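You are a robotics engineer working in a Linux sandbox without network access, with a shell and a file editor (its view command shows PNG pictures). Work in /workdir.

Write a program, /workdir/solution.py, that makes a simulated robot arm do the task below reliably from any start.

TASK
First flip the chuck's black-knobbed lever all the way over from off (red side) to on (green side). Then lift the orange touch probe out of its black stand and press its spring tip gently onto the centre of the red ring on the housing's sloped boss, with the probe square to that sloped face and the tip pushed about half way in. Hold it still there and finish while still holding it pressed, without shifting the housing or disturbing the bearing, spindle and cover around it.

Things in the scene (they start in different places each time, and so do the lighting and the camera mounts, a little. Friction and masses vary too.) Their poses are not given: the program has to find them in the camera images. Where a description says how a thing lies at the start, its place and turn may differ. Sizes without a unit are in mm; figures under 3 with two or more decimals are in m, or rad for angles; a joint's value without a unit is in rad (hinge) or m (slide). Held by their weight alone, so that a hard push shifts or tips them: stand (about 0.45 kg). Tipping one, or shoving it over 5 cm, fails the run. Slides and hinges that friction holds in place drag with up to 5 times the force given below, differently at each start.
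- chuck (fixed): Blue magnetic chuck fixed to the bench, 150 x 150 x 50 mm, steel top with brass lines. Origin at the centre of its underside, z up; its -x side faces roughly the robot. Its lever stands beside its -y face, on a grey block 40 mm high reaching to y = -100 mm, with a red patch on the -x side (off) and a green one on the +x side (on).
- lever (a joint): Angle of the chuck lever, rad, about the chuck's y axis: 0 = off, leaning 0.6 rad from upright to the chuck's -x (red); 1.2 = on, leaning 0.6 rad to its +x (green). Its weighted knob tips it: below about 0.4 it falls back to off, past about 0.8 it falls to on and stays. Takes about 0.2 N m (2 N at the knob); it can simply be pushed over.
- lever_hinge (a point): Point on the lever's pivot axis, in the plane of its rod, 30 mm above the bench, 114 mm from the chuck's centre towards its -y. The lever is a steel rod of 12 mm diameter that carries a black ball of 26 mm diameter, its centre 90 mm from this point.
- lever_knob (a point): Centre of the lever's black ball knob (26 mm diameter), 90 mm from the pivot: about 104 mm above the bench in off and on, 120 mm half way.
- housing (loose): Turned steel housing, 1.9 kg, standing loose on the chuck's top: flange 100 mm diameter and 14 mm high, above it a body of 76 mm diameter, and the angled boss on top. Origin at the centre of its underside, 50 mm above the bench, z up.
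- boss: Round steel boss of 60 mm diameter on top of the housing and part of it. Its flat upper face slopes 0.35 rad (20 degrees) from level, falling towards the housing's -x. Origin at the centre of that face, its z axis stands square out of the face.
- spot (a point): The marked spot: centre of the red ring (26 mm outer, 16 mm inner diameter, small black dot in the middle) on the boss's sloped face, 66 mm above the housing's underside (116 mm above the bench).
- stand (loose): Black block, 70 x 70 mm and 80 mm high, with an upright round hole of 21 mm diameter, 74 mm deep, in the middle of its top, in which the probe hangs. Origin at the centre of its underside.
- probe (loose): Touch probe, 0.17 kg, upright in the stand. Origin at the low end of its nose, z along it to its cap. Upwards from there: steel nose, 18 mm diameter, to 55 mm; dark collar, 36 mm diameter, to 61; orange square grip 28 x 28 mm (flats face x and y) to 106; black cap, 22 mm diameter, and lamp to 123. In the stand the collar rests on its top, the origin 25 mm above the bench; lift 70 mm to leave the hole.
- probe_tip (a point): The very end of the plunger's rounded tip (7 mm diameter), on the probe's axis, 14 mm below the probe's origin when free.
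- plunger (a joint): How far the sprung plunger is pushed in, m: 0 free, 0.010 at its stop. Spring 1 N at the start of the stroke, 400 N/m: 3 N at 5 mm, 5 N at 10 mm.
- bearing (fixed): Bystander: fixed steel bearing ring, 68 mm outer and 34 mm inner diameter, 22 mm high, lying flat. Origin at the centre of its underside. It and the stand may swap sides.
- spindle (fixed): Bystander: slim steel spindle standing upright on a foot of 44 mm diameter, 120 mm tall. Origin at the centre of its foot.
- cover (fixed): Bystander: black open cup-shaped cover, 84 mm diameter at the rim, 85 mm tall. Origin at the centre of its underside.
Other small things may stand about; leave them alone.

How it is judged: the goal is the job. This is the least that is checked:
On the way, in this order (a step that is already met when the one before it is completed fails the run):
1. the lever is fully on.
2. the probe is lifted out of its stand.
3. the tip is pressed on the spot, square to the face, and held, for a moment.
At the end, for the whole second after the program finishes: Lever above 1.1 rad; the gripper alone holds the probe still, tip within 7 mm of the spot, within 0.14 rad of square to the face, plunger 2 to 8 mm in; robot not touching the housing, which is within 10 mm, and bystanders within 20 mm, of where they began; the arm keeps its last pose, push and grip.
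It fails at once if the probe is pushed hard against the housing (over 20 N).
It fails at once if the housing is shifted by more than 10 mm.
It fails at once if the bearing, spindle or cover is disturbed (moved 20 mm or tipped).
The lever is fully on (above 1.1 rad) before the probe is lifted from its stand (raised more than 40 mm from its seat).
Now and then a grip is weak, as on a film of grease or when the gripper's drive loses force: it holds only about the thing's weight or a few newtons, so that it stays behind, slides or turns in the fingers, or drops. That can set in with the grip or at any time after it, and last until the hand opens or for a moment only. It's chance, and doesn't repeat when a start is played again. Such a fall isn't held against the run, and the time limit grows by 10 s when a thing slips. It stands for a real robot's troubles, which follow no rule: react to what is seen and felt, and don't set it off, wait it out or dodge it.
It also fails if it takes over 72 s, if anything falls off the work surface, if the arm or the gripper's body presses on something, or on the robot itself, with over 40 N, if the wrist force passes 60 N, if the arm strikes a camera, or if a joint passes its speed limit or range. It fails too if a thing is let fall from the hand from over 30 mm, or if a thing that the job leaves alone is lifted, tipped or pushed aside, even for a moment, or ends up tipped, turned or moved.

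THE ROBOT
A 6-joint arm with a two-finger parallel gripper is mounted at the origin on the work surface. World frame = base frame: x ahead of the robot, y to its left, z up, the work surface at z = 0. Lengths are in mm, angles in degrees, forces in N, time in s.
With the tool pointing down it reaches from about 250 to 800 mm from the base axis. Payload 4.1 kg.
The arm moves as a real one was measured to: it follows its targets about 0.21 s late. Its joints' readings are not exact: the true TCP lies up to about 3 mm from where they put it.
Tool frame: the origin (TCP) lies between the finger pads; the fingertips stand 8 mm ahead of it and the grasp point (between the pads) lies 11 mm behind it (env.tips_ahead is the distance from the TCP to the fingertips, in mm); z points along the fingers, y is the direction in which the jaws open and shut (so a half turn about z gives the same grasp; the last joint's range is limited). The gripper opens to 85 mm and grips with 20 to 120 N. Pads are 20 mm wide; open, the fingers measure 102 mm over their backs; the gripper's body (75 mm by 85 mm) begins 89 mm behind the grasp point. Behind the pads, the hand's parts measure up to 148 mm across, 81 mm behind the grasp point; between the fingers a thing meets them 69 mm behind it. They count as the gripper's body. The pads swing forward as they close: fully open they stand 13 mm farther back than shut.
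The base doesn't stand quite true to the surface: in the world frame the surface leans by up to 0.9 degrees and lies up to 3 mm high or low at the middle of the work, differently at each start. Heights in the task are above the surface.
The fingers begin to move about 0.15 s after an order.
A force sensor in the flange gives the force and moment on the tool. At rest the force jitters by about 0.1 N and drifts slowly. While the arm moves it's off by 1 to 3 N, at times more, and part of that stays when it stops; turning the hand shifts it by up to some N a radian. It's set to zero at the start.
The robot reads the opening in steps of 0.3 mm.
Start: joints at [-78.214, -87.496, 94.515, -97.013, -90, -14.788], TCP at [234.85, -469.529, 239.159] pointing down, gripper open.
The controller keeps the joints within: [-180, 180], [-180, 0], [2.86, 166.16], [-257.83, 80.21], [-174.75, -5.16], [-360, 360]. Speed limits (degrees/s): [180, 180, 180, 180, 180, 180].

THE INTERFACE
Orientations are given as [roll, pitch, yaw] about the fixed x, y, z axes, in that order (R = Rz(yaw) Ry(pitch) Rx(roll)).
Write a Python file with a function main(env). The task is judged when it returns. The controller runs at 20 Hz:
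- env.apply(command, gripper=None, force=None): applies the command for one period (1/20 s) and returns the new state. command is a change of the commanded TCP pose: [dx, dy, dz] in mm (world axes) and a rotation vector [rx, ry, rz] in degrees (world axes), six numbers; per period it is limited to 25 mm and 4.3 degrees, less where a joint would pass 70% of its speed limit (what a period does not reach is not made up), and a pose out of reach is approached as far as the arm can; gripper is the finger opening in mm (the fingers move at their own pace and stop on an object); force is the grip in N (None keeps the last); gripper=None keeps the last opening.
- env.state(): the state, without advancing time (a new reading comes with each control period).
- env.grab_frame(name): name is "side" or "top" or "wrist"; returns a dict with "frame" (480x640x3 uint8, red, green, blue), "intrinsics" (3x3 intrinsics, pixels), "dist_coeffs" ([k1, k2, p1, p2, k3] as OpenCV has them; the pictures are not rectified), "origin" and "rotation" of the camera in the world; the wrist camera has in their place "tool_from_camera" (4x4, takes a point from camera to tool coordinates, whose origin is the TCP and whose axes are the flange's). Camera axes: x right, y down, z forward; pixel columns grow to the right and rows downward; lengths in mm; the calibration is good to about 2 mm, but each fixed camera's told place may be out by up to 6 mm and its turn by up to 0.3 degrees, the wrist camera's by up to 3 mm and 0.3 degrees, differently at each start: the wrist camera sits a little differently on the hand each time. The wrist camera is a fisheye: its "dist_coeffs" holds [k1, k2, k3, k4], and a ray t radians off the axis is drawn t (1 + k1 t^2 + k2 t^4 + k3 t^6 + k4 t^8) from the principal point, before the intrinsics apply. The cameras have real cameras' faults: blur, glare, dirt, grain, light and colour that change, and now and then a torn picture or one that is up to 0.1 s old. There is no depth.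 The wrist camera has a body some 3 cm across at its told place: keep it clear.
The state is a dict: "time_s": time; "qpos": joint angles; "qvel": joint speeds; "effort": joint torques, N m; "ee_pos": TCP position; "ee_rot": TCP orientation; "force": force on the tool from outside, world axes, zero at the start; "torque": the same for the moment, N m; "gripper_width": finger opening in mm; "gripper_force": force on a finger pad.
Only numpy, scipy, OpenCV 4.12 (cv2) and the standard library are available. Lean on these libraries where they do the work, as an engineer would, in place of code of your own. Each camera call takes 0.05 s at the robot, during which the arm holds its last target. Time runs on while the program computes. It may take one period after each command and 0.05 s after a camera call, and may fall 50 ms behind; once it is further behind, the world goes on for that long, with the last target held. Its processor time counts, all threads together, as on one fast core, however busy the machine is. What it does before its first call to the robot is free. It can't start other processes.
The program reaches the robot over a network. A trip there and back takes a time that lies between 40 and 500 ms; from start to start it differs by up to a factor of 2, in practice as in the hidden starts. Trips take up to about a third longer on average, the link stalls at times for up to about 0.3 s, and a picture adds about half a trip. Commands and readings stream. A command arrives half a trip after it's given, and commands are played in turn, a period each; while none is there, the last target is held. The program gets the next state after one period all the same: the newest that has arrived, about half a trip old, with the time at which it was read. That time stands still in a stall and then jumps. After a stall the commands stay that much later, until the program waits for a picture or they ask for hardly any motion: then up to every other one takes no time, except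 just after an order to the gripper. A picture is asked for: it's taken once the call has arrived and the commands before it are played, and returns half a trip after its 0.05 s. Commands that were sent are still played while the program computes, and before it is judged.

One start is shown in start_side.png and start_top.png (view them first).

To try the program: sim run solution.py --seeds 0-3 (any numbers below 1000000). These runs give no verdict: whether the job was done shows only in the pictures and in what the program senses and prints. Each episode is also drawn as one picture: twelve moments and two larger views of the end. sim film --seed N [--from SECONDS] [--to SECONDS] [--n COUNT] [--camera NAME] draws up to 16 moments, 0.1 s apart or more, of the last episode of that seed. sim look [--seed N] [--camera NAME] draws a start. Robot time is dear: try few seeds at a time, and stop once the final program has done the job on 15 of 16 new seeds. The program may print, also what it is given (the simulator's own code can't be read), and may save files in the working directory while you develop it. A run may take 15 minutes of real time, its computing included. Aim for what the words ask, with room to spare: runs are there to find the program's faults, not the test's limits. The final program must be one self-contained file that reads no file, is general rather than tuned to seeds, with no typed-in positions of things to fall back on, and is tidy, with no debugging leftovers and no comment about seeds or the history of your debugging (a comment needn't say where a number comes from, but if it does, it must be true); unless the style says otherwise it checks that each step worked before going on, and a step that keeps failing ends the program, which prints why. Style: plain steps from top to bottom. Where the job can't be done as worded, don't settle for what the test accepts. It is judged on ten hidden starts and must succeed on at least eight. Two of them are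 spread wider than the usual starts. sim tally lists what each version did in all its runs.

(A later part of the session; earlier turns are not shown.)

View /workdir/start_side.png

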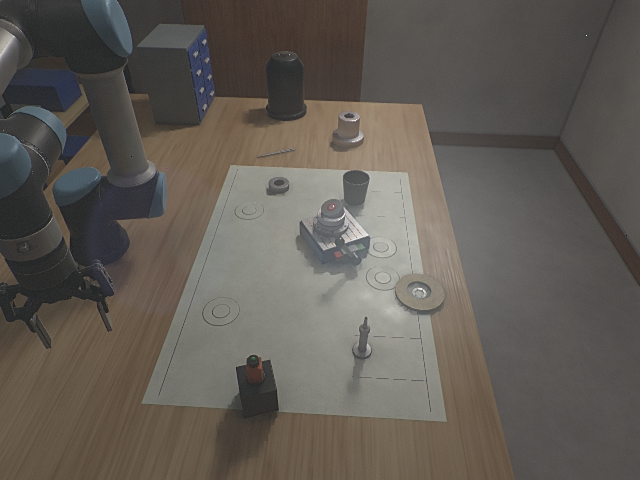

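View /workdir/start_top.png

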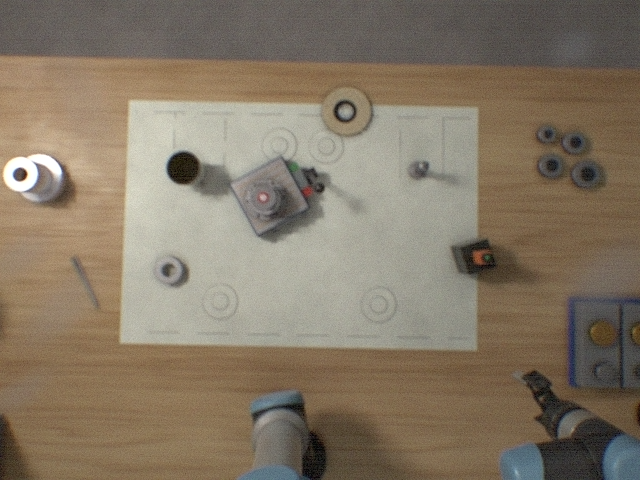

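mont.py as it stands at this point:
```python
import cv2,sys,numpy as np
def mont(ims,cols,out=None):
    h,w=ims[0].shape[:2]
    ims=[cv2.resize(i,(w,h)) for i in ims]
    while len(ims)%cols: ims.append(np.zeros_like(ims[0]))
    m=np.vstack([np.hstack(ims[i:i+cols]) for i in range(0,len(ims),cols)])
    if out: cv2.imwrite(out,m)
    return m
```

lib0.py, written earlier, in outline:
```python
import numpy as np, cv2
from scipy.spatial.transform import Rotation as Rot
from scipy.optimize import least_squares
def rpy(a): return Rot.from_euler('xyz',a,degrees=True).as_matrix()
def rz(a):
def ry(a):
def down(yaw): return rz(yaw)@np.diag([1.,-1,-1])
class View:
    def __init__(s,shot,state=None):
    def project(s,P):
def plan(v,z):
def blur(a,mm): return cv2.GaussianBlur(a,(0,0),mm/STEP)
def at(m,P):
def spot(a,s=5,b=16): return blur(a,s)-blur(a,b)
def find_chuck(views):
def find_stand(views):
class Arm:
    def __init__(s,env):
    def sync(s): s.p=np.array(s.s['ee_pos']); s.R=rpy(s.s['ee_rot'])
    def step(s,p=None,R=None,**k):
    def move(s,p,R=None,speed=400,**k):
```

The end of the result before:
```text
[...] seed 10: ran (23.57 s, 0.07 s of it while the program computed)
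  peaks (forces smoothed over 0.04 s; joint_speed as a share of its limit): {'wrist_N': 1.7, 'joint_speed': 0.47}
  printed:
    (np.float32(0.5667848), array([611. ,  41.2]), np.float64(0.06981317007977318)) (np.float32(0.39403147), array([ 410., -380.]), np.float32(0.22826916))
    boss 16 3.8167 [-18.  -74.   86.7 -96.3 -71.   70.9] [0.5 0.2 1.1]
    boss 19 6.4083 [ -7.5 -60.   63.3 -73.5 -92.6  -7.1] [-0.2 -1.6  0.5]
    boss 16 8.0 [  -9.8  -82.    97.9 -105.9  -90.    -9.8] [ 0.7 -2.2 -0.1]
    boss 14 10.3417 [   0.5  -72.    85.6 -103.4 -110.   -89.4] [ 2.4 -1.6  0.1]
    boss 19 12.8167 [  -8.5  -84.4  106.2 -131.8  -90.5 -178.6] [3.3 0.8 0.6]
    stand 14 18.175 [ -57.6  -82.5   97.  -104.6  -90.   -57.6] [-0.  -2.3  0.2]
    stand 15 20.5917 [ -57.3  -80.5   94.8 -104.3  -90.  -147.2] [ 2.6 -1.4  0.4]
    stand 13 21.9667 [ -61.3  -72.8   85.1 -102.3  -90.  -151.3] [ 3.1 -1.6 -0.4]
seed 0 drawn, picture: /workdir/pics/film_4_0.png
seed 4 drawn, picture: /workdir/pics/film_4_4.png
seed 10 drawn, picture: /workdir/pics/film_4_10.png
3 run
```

```bash
cd /workdir; ls data; cat > show.py <<'E'
import pickle,sys; from mont import *
log=pickle.load(open(sys.argv[1],'rb'))
mont([l[2]['frame'][...,::-1] for l in log if l[1]=='wrist'],3,sys.argv[2])
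E
i=0; for f in data/d1*; do python3 show.py $f m$i.png; i=$((i+1)); done
```

View /workdir/m0.png

View /workdir/m1.png

```text
d1_576_35.pkl
d1_610_41.pkl
d1_707_-44.pkl
p0_0.pkl
```

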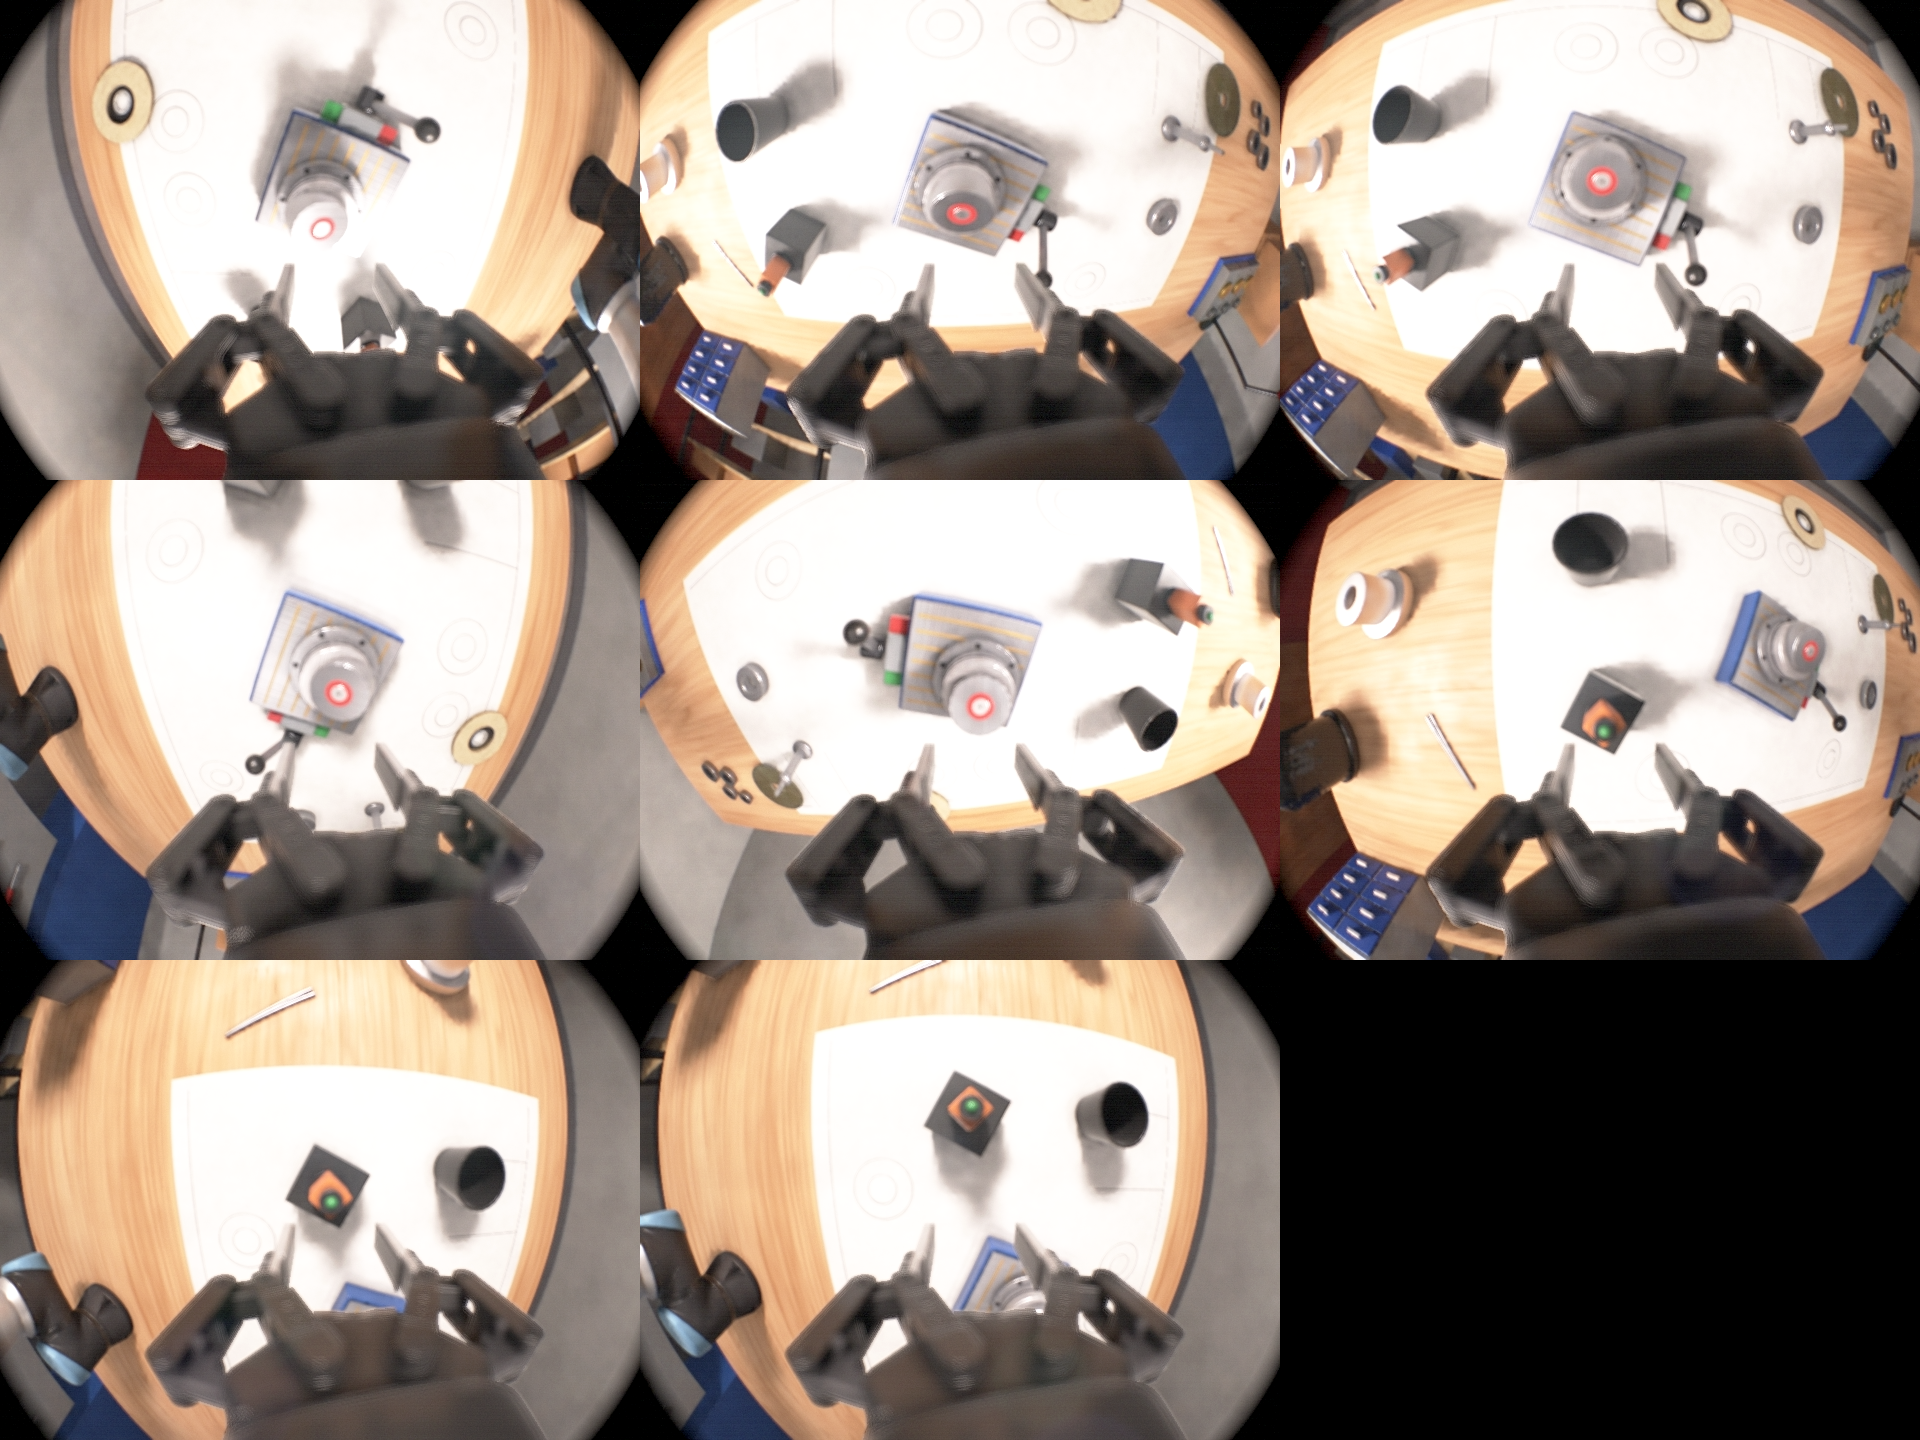

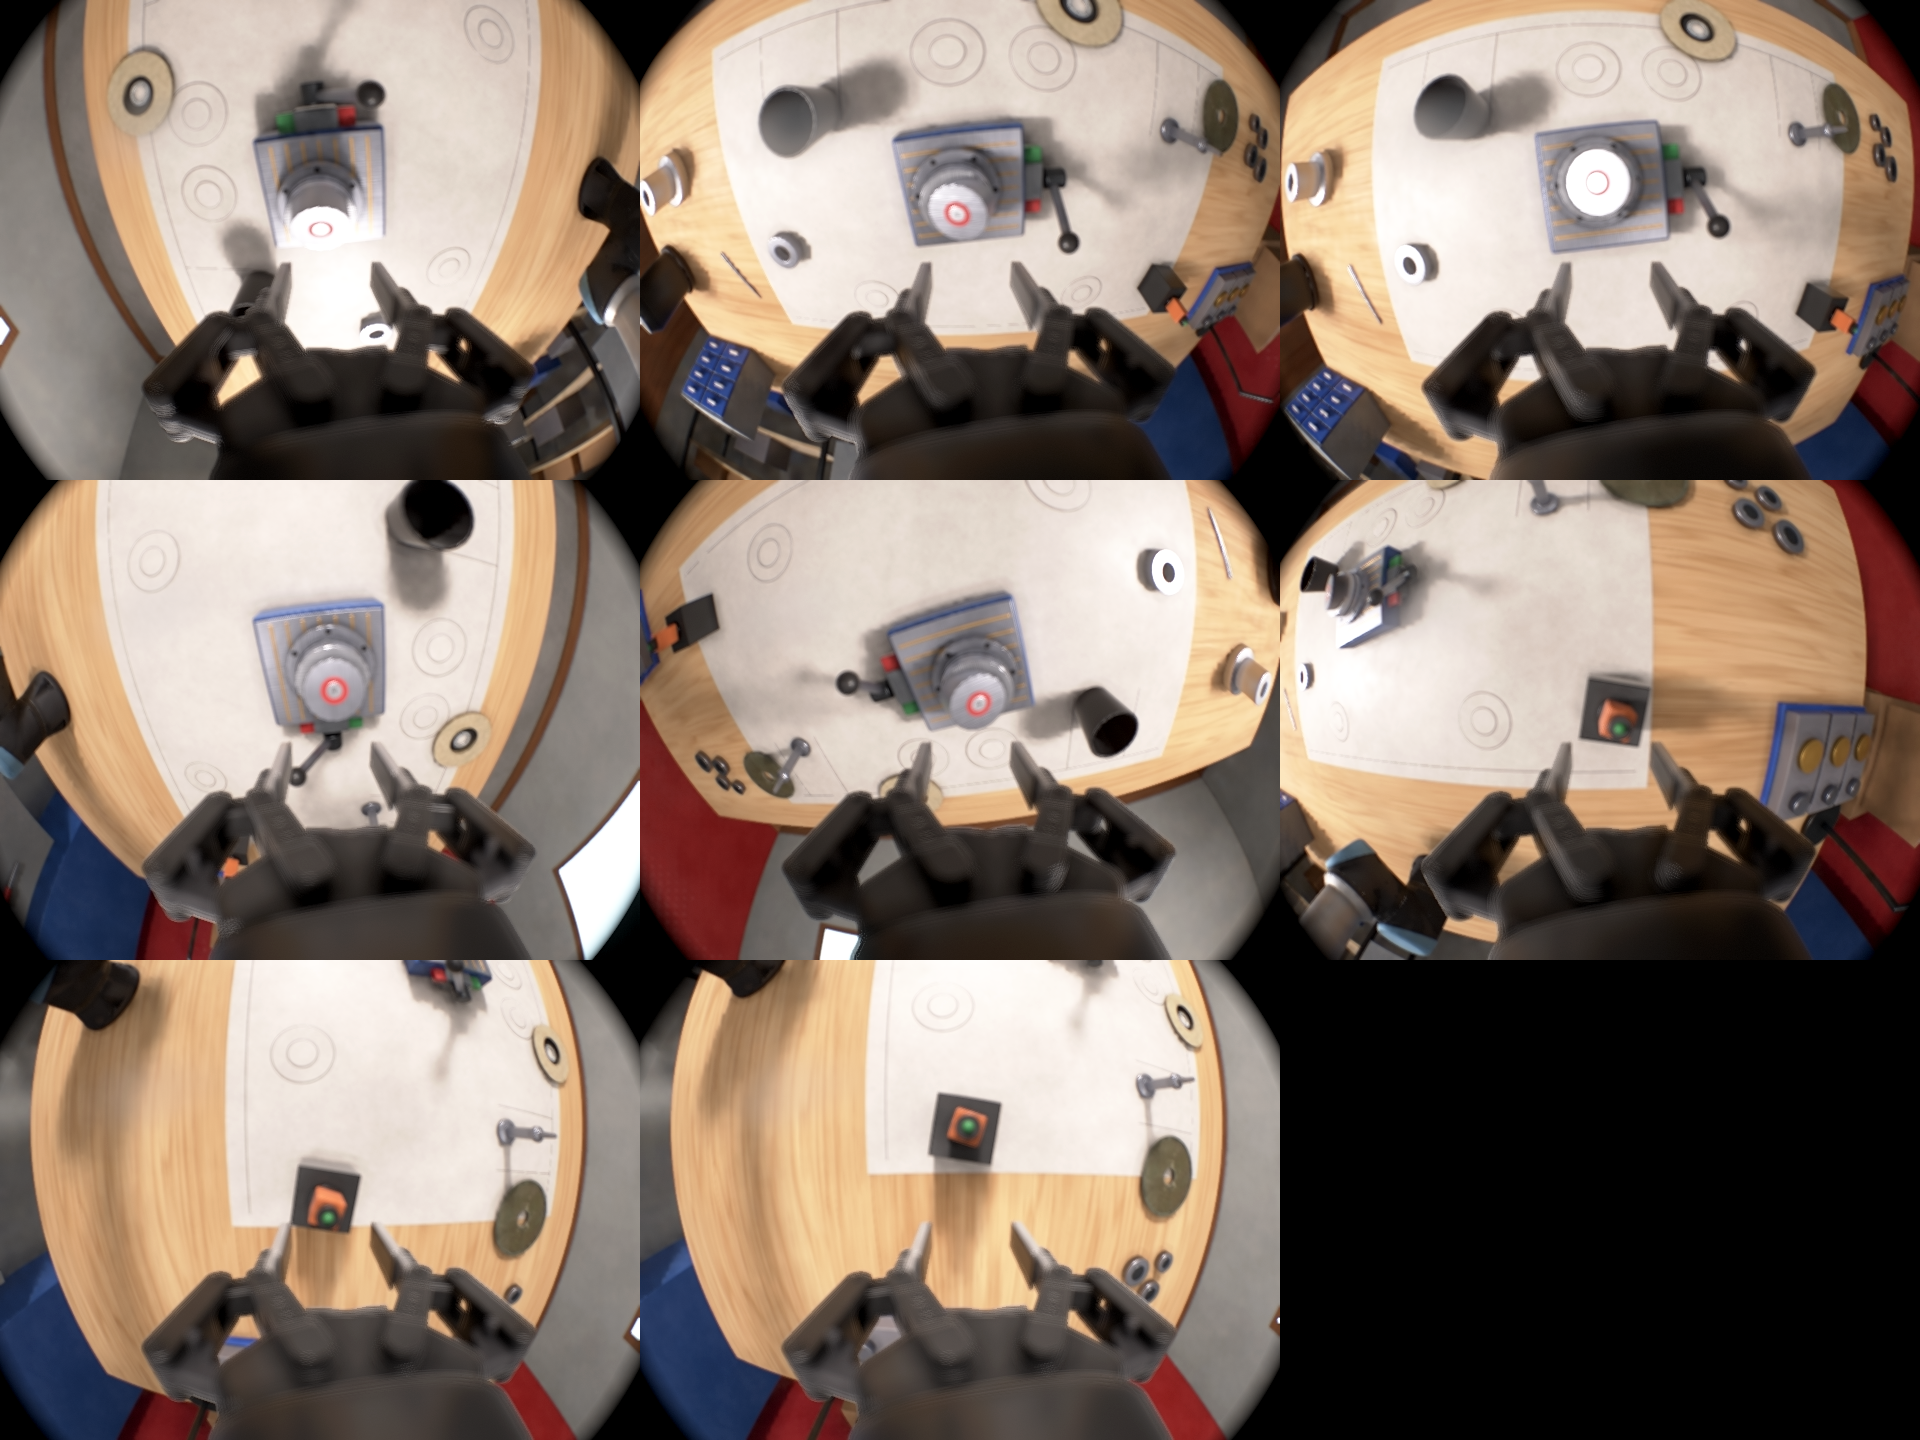

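```bash
cd /workdir; cat > z.py <<'E'
import pickle,glob; from mont import *; from lib0 import *
A=[];B=[]
for f in sorted(glob.glob('data/d1*')):
    log=pickle.load(open(f,'rb')); vs=[View(l[2],l[3]) for l in log]
    c=find_chuck(vs[:2]); s=find_stand(vs[:2])
    for l,v in list(zip(log,vs))[2:]:
        P=np.r_[c[1],95] if l[0]=='boss' else np.r_[s[1],110]
        n=130 if l[0]=='boss' else 100
        im=cv2.resize(cv2.getRectSubPix(v.img,(n,n),tuple(v.project(P))),(400,400),interpolation=cv2.INTER_CUBIC)[...,::-1]
        (A if l[0]=='boss' else B).append(im)
mont(A,5,'m0.png'); mont(B,3,'m1.png')
E
python3 z.py
```

View /workdir/m0.png

View /workdir/m1.png

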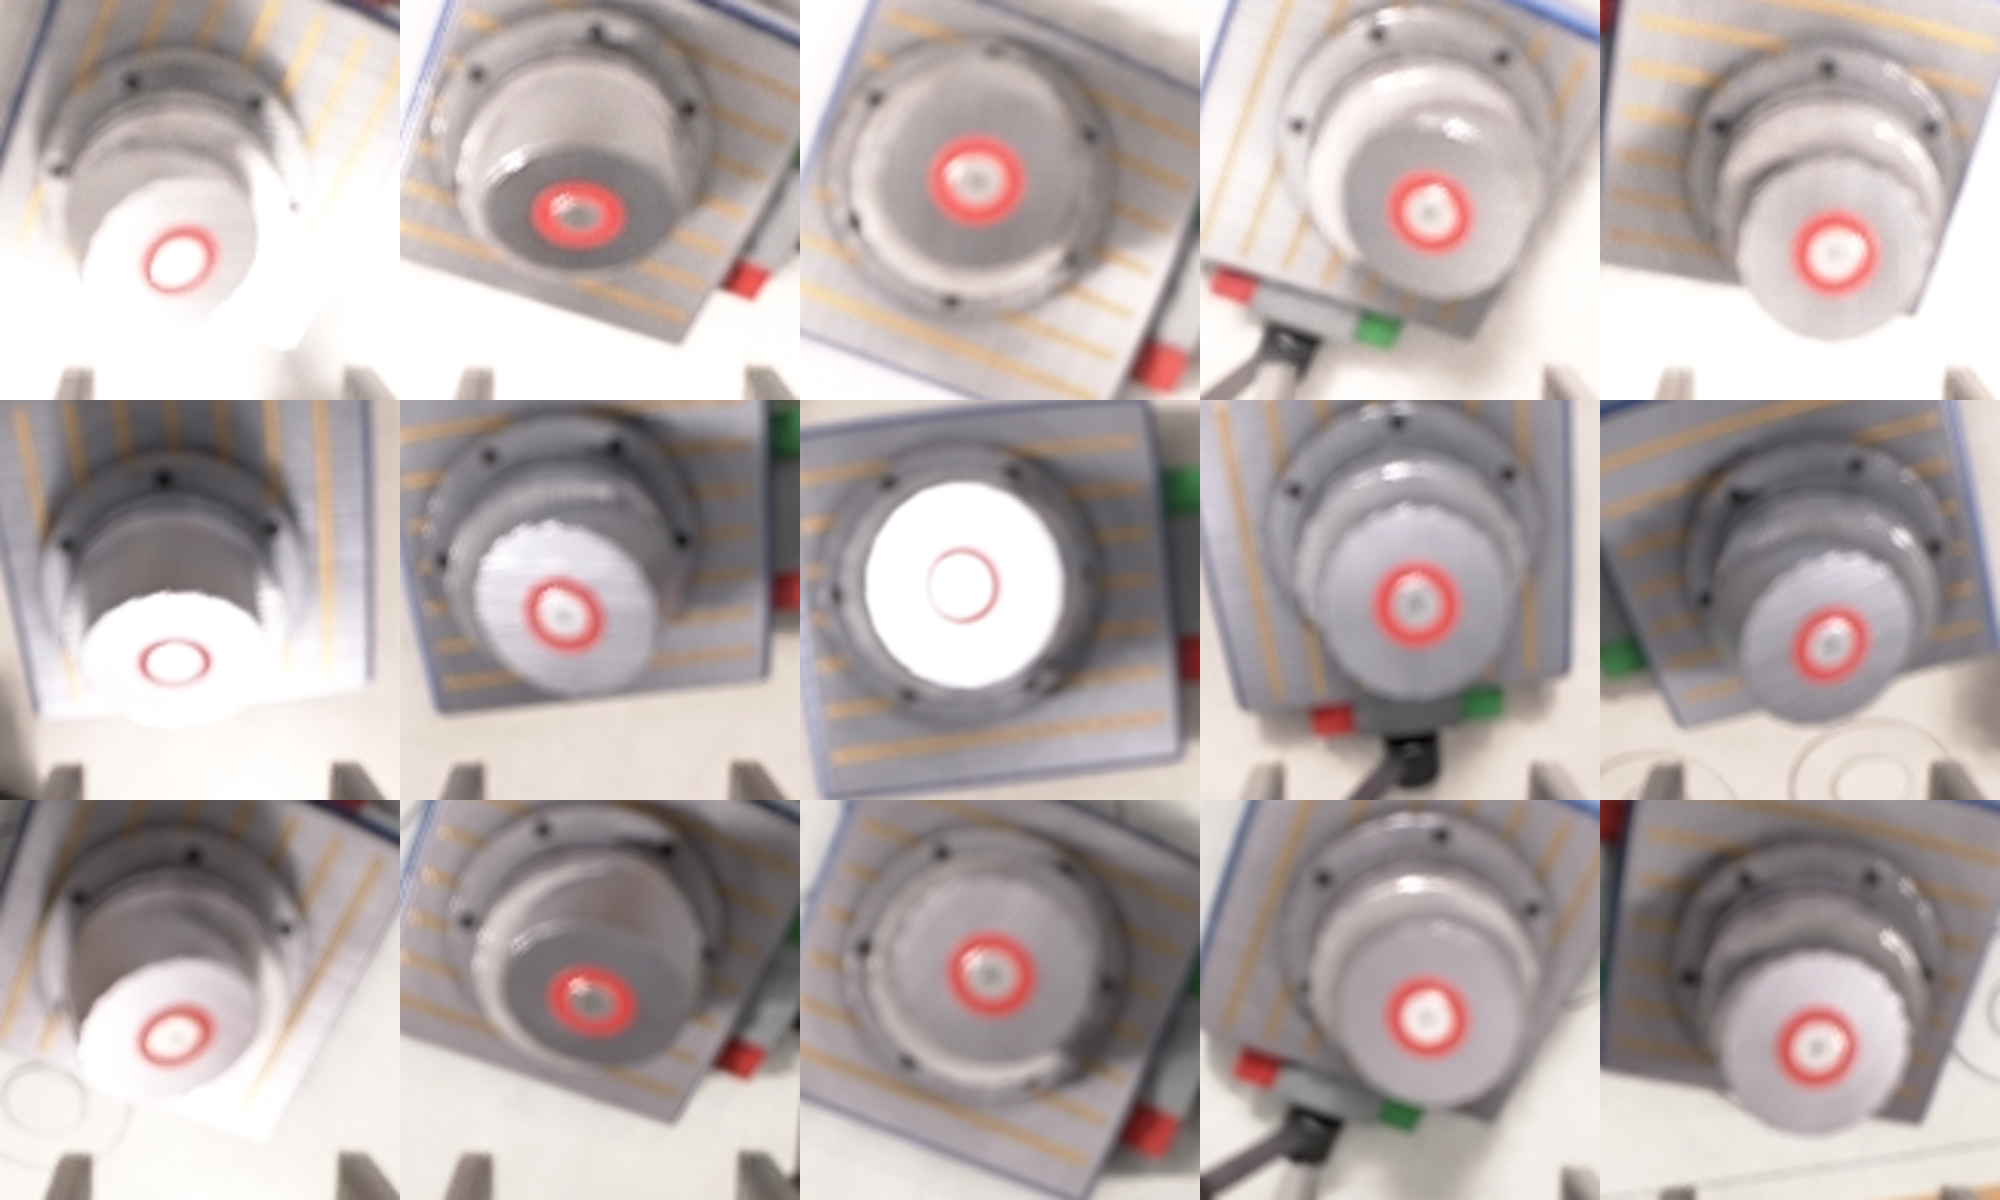

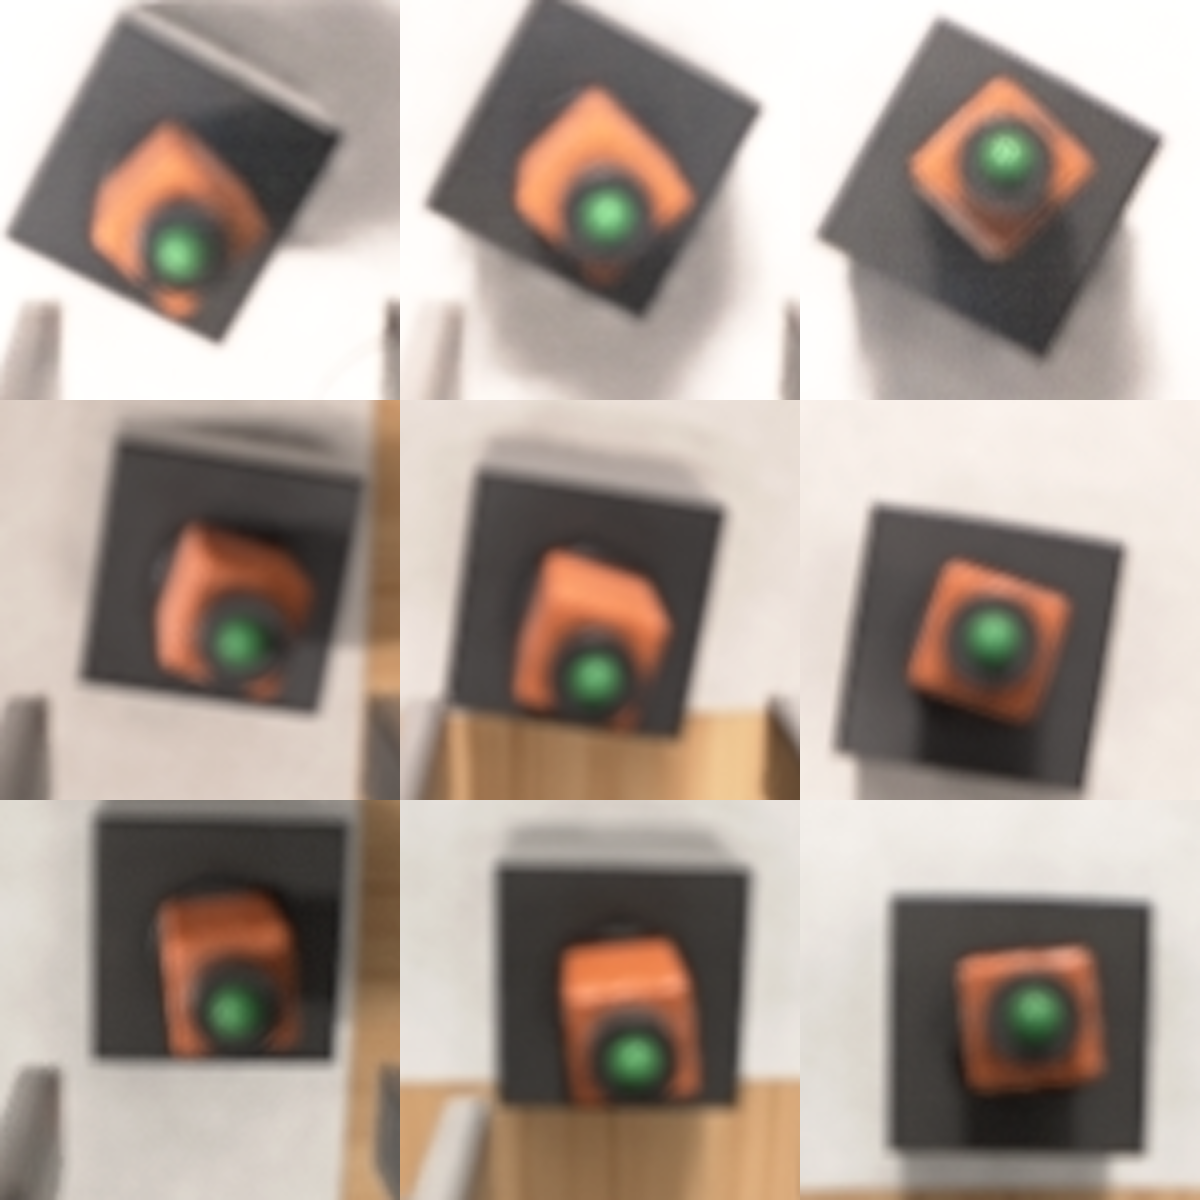

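```bash
cd /workdir; cat > k.py <<'E'
import pickle,glob; from lib0 import *
np.set_printoptions(precision=2,suppress=True,linewidth=150)
def fk(q):
    T=np.diag([-1.,-1,1,1])
    for t,d,a,al in zip(np.radians(q),[162.5,0,0,133.3,99.7,99.6],[0,-425,-392.2,0,0,0],np.radians([90,0,0,90,-90,0])):
        c,s,ca,sa=np.cos(t),np.sin(t),np.cos(al),np.sin(al)
        T=T@np.array([[c,-s*ca,s*sa,a*c],[s,c*ca,-c*sa,a*s],[0,sa,ca,d],[0,0,0,1]])
    return T
for f in sorted(glob.glob('data/d1*')):
    log=pickle.load(open(f,'rb'))
    print(log[2][2]['tool_from_camera'][:3,3], log[0][2]['dist_coeffs'],log[1][2]['dist_coeffs'])
    for l in log[1:]:
        s=l[3]; T=fk(s['qpos']); print(T[:3,:3].T@(s['ee_pos']-T[:3,3]),Rot.from_matrix(T[:3,:3].T@rpy(s['ee_rot'])).as_rotvec(degrees=True),s['qvel'],s['gripper_width'])
E
python3 k.py
cat > ring.py <<'E'
import pickle,glob,time; from lib0 import *; from mont import *
from scipy.ndimage import map_coordinates
np.set_printoptions(precision=2,suppress=True,linewidth=150)
def samp(m,uv): return map_coordinates(m,[uv[...,1],uv[...,0]],order=1,mode='nearest')
def redness(v):
    r,g,b=cv2.split(cv2.GaussianBlur(v.img.astype(np.float32),(0,0),.7)); return r-(g+b)/2
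A=np.linspace(0,2*np.pi,36,endpoint=False); U=np.c_[np.cos(A),np.sin(A),0*A]
def face(yaw,tilt=.35): return rz(yaw)@ry(-tilt)
def ring_in_view(v,C):
    m=redness(v); g=np.arange(-30,30.1,1.5); X,Y=np.meshgrid(g,g); P=C+np.c_[X.ravel(),Y.ravel(),0*X.ravel()]
    prof=lambda r: samp(m,v.project(P[:,None]+r*U[::2]))
    sc=np.sqrt(np.clip(prof(10)-np.maximum(prof(2),prof(18)),0,None)).mean(1); c=P[sc.argmax()]
    rr=np.arange(2,19,.5)
    for it in range(2):
        p=samp(m,v.project(c+rr[:,None,None]*U)); base=np.maximum(p[:6].min(0),p[-8:].min(0)); h=p.max(0)-base
        w=np.clip(p-base-.4*h,0,None); r=(w*rr[:,None]).sum(0)/(w.sum(0)+1e-9); ok=h>max(8,.3*np.median(h))
        pts=(c+r[:,None]*U)[ok]; 
        if ok.sum()>30: c=pts.mean(0)
    return pts,np.median(h)
for f in sorted(glob.glob('data/d1*')):
    log=pickle.load(open(f,'rb')); vs=[View(l[2],l[3]) for l in log]
    c=find_chuck(vs[:2]); C=np.r_[c[1],116]; W=vs[2:7]
    obs=[ring_in_view(v,C) for v in W]; print([(len(o[0]),round(float(o[1]))) for o in obs])
    for sel,free in (([0,1,2,3,4],1),([0,1,2,3,4],0),([0,2,3],0),([0,3],0),([0,2,3,4],0)):
        def res(x):
            F=face(x[3],x[4]); out=[x[5:8]/1.5,[(x[4]-.35)/(1 if free else .005)],x[8:8+len(sel)]/1,x[8+len(sel):]/.4]
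            for j,i in enumerate(sel):
                v=W[i]; d=obs[i][0]-v.o; o=v.o+v.Rt@x[5:8]+v.R[:,:2]@x[8+len(sel)+2*j:][:2]
                t=((x[:3]-o)@F[:,2])/(d@F[:,2]); q=o+t[:,None]*d-x[:3]
                out.append((np.linalg.norm(q,axis=1)-10.5-x[8+j])*abs(d[0]@F[:,2])/np.linalg.norm(d[0])/.3*min(1,obs[i][1]/60))
            return np.concatenate(out)
        t=time.time(); r=min([least_squares(res,np.r_[C,y,.35,np.zeros(3+3*len(sel))],loss='soft_l1') for y in (-1.,1.)],key=lambda r:r.cost); x=r.x
        print(sel,x[:3],np.degrees(x[3:5]),x[5:8],x[8:],round(r.cost,1),round(time.time()-t,2))
        if free: x0=x
    # bolt holes
    best=[]
    for R in (42,43,44,45,46):
      for off in (-8,-4,-2,0,2,4,8):
        cen=x0[:3]-[0,0,52]+rz(x0[3])@[off,0,0]; ang=np.radians(np.arange(360)); P=cen+R*np.c_[np.cos(ang),np.sin(ang),0*ang]; tot=0
        for v in W:
            g=np.log(v.img[...,1].astype(np.float32)+10); d=cv2.GaussianBlur(g,(0,0),3)-cv2.GaussianBlur(g,(0,0),1)
            tot=tot+np.clip(samp(d,v.project(P-v.Rt@x0[5:8])),0,None)
        p=tot.reshape(6,60).sum(0); best.append((p.max(),R,off,p.argmax(),np.median(p)))
    print(sorted(best)[-3:])
E
python3 ring.py
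```

```text
[  71.63  -12.89 -180.86] [0. 0. 0. 0. 0.] [-0.  0.  0.  0.  0.]
[ -0.65  -0.28 200.4 ] [  0.  -0. -90.] [-0.07  0.01  0.   -0.01  0.06 -0.01] 85.50500000000001
[ -0.33   0.76 200.66] [  0.  -0. -90.] [ 0.06 -0.09  0.04  0.04  0.08  0.09] 60.028000000000006
[ -0.68  -0.03 200.47] [ -0.  -0. -90.] [-0.01  0.07  0.06  0.02 -0.02  0.02] 60.028000000000006
[ -0.67  -0.24 200.37] [  0.   0. -90.] [ 0.03 -0.   -0.09  0.02 -0.09 -0.03] 60.028000000000006
[  0.11  -0.47 200.17] [ -0.  -0. -90.] [ 0.03 -0.05 -0.02 -0.01  0.01 -0.03] 60.028000000000006
[  0.7    0.32 200.32] [  0.  -0. -90.] [ 0.01  0.05 -0.02 -0.04  0.02 -0.05] 60.028000000000006
[ -0.7    0.11 200.38] [ -0.   0. -90.] [-0.03 -0.13  0.08 -0.08 -0.07  0.  ] 60.028000000000006
[ -0.09  -0.7  200.38] [ -0.   0. -90.] [ 0.03  0.05 -0.11  0.11  0.04 -0.12] 60.028000000000006
[  0.01  -0.71 200.37] [ -0.  -0. -90.] [ 0.05  0.02  0.06 -0.05 -0.01  0.04] 60.028000000000006
[  71.63  -12.89 -180.85] [0. 0. 0. 0. 0.] [-0.  0.  0.  0.  0.]
[ -0.65  -0.28 200.4 ] [  0.  -0. -90.] [-0.01  0.   -0.01  0.03  0.03 -0.05] 85.50500000000001
[ -0.31   0.77 200.66] [  0.  -0. -90.] [-0.04  0.07  0.02 -0.02  0.07  0.02] 60.028000000000006
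[ -0.68  -0.02 200.48] [  0.  -0. -90.] [ 0.07 -0.01 -0.08  0.03  0.02  0.05] 60.028000000000006
[ -0.67  -0.22 200.37] [  0.   0. -90.] [ 0.03  0.04  0.01  0.06 -0.    0.02] 60.028000000000006
[  0.1   -0.47 200.17] [ -0.  -0. -90.] [ 0.03 -0.02 -0.02 -0.09 -0.01 -0.1 ] 60.028000000000006
[  0.7    0.31 200.32] [  0.  -0. -90.] [-0.02  0.   -0.05 -0.04  0.02 -0.06] 60.028000000000006
[ -0.29  -0.65 200.38] [ -0.   0. -90.] [ 0.03  0.03  0.03 -0.09  0.06 -0.04] 60.028000000000006
[  0.65  -0.29 200.38] [ -0.  -0. -90.] [ 0.07  0.03 -0.02  0.03  0.11 -0.01] 60.028000000000006
[  0.66  -0.24 200.38] [ -0.  -0. -90.] [ 0.03 -0.03  0.01 -0.   -0.01 -0.  ] 60.028000000000006
[  71.63  -12.89 -180.86] [0. 0. 0. 0. 0.] [-0.  0.  0.  0.  0.]
[ -0.65  -0.28 200.4 ] [  0.  -0. -90.] [-0.11 -0.   -0.02 -0.05  0.02  0.03] 85.50500000000001
[ -0.35   0.74 200.69] [  0.  -0. -90.] [ 0.04 -0.01 -0.06  0.02 -0.02 -0.01] 60.028000000000006
[ -0.66  -0.1  200.5 ] [  0.  -0. -90.] [ 0.09 -0.06 -0.01  0.07  0.04 -0.  ] 60.028000000000006
[ -0.65  -0.26 200.39] [  0.  -0. -90.] [ 0.04  0.06  0.06 -0.09  0.06  0.07] 60.028000000000006
[  0.17  -0.43 200.16] [ -0.  -0. -90.] [-0.1   0.06 -0.01  0.04 -0.05 -0.05] 60.028000000000006
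[  0.69   0.4  200.35] [  0.   0. -90.] [-0.01 -0.02 -0.01  0.07 -0.07  0.01] 60.028000000000006
[ -0.4   -0.56 200.38] [ -0.  -0. -90.] [-0.02 -0.02 -0.03 -0.01  0.04 -0.11] 60.028000000000006
[  0.58  -0.38 200.36] [ -0.  -0. -90.] [-0.04 -0.02 -0.02  0.03  0.03 -0.02] 60.028000000000006
[  0.61  -0.33 200.38] [ -0.  -0. -90.] [ 0.06 -0.02  0.05 -0.02 -0.02  0.03] 60.028000000000006
[(36, 61), (36, 108), (36, 110), (36, 101), (36, 93)]
[0, 1, 2, 3, 4] [584.21  44.16 118.73] [346.98  18.73] [ 0.72 -0.6   0.52] [ 0.63 -0.04  0.21  0.08  0.4   0.17 -0.2  -0.2   0.21 -0.04 -0.15  0.1  -0.02 -0.08  0.1 ] 32.5 0.12
[0, 1, 2, 3, 4] [584.2   44.16 118.73] [346.94  19.86] [ 0.71 -0.59  0.56] [ 0.7   0.09  0.25  0.1   0.38  0.16 -0.19 -0.19  0.22 -0.04 -0.16  0.1  -0.02 -0.07  0.1 ] 33.8 0.11
[0, 2, 3] [584.17  44.16 119.07] [349.39  20.  ] [ 0.73 -0.49  0.34] [ 0.65  0.25  0.14  0.11 -0.04 -0.14 -0.12 -0.01  0.11] 19.7 0.08
[0, 3] [584.16  44.17 121.59] [350.8   19.94] [-0.53 -0.3   0.18] [ 0.52  0.06 -0.01  0.02 -0.01  0.01] 13.9 0.05
[0, 2, 3, 4] [584.1   44.21 119.13] [708.87  19.94] [ 0.63 -0.53  0.47] [ 0.65  0.24  0.12  0.35  0.22 -0.04 -0.15 -0.14 -0.02  0.02 -0.06  0.1 ] 28.6 0.11
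[(np.float32(4.0755615), 43, 0, np.int64(51), np.float32(0.43729404)), (np.float32(4.3180475), 45, 0, np.int64(51), np.float32(0.3613668)), (np.float32(4.776295), 44, 0, np.int64(51), np.float32(0.39502797))]
[(36, 31), (36, 88), (29, 31), (36, 118), (36, 97)]
[0, 1, 2, 3, 4] [617.15  51.56 115.95] [633.4  199.65] [0.95 2.04 0.1 ] [ 0.28 -0.04  0.02 -0.21 -0.14  0.24 -0.38 -0.12  0.18 -0.13 -0.08  0.14 -0.03 -0.01  0.18] 12.2 0.14
[0, 1, 2, 3, 4] [617.15  51.56 115.96] [-86.61  20.02] [0.94 2.04 0.11] [ 0.33 -0.02  0.03 -0.22 -0.13  0.24 -0.38 -0.11  0.18 -0.13 -0.08  0.14 -0.03 -0.01  0.18] 10.0 0.15
[0, 2, 3] [617.15  51.62 116.43] [272.87  19.97] [0.94 2.09 0.06] [ 0.31  0.01 -0.23  0.2  -0.11 -0.23 -0.07  0.11  0.13] 6.2 0.08
[0, 3] [617.18  51.69 118.38] [273.43  19.98] [-0.03  2.31  0.01] [ 0.23 -0.31  0.05 -0.    0.05  0.  ] 5.2 0.05
[0, 2, 3, 4] [617.03  51.61 116.43] [275.99  20.03] [0.83 2.08 0.07] [ 0.31  0.01 -0.24 -0.2   0.3  -0.21 -0.21 -0.07  0.02  0.02  0.02  0.2 ] 7.9 0.11
[(np.float32(4.2420754), 45, 0, np.int64(35), np.float32(0.30940074)), (np.float32(5.2081885), 43, 0, np.int64(35), np.float32(0.46821064)), (np.float32(5.3418074), 44, 0, np.int64(35), np.float32(0.3925533))]
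[(36, 62), (36, 103), (36, 102), (36, 101), (36, 93)]
[0, 1, 2, 3, 4] [716.36 -40.88 115.37] [-42.36  19.12] [-1.06  0.08  0.14] [-0.11 -0.25 -0.22 -0.02 -0.15  0.1  -0.22 -0.23  0.13 -0.    0.05  0.18 -0.05 -0.06  0.13] 9.1 0.13
[0, 1, 2, 3, 4] [716.35 -40.87 115.38] [-402.34   19.92] [-1.07  0.08  0.16] [-0.03 -0.18 -0.2  -0.02 -0.15  0.1  -0.22 -0.22  0.13  0.    0.04  0.18 -0.05 -0.06  0.13] 9.9 0.13
[0, 2, 3] [716.34 -40.85 115.7 ] [679.01  20.01] [-1.08  0.17  0.07] [-0.05 -0.2  -0.02  0.03 -0.06 -0.11  0.06  0.09  0.06] 6.2 0.08
[0, 3] [716.34 -40.77 113.84] [-41.02  19.97] [-0.13  0.17  0.05] [0.02 0.05 0.01 0.   0.01 0.  ] 4.3 0.07
[0, 2, 3, 4] [716.28 -40.81 115.68] [-40.83  19.96] [-1.14  0.14  0.11] [-0.06 -0.2  -0.02 -0.18  0.11 -0.09 -0.12  0.06  0.06 -0.04 -0.05  0.14] 8.0 0.12
[(np.float32(4.1811037), 42, 0, np.int64(22), np.float32(0.6625729)), (np.float32(5.1007853), 43, 0, np.int64(22), np.float32(0.6044741)), (np.float32(5.1461296), 44, 0, np.int64(22), np.float32(0.51466703))]
```

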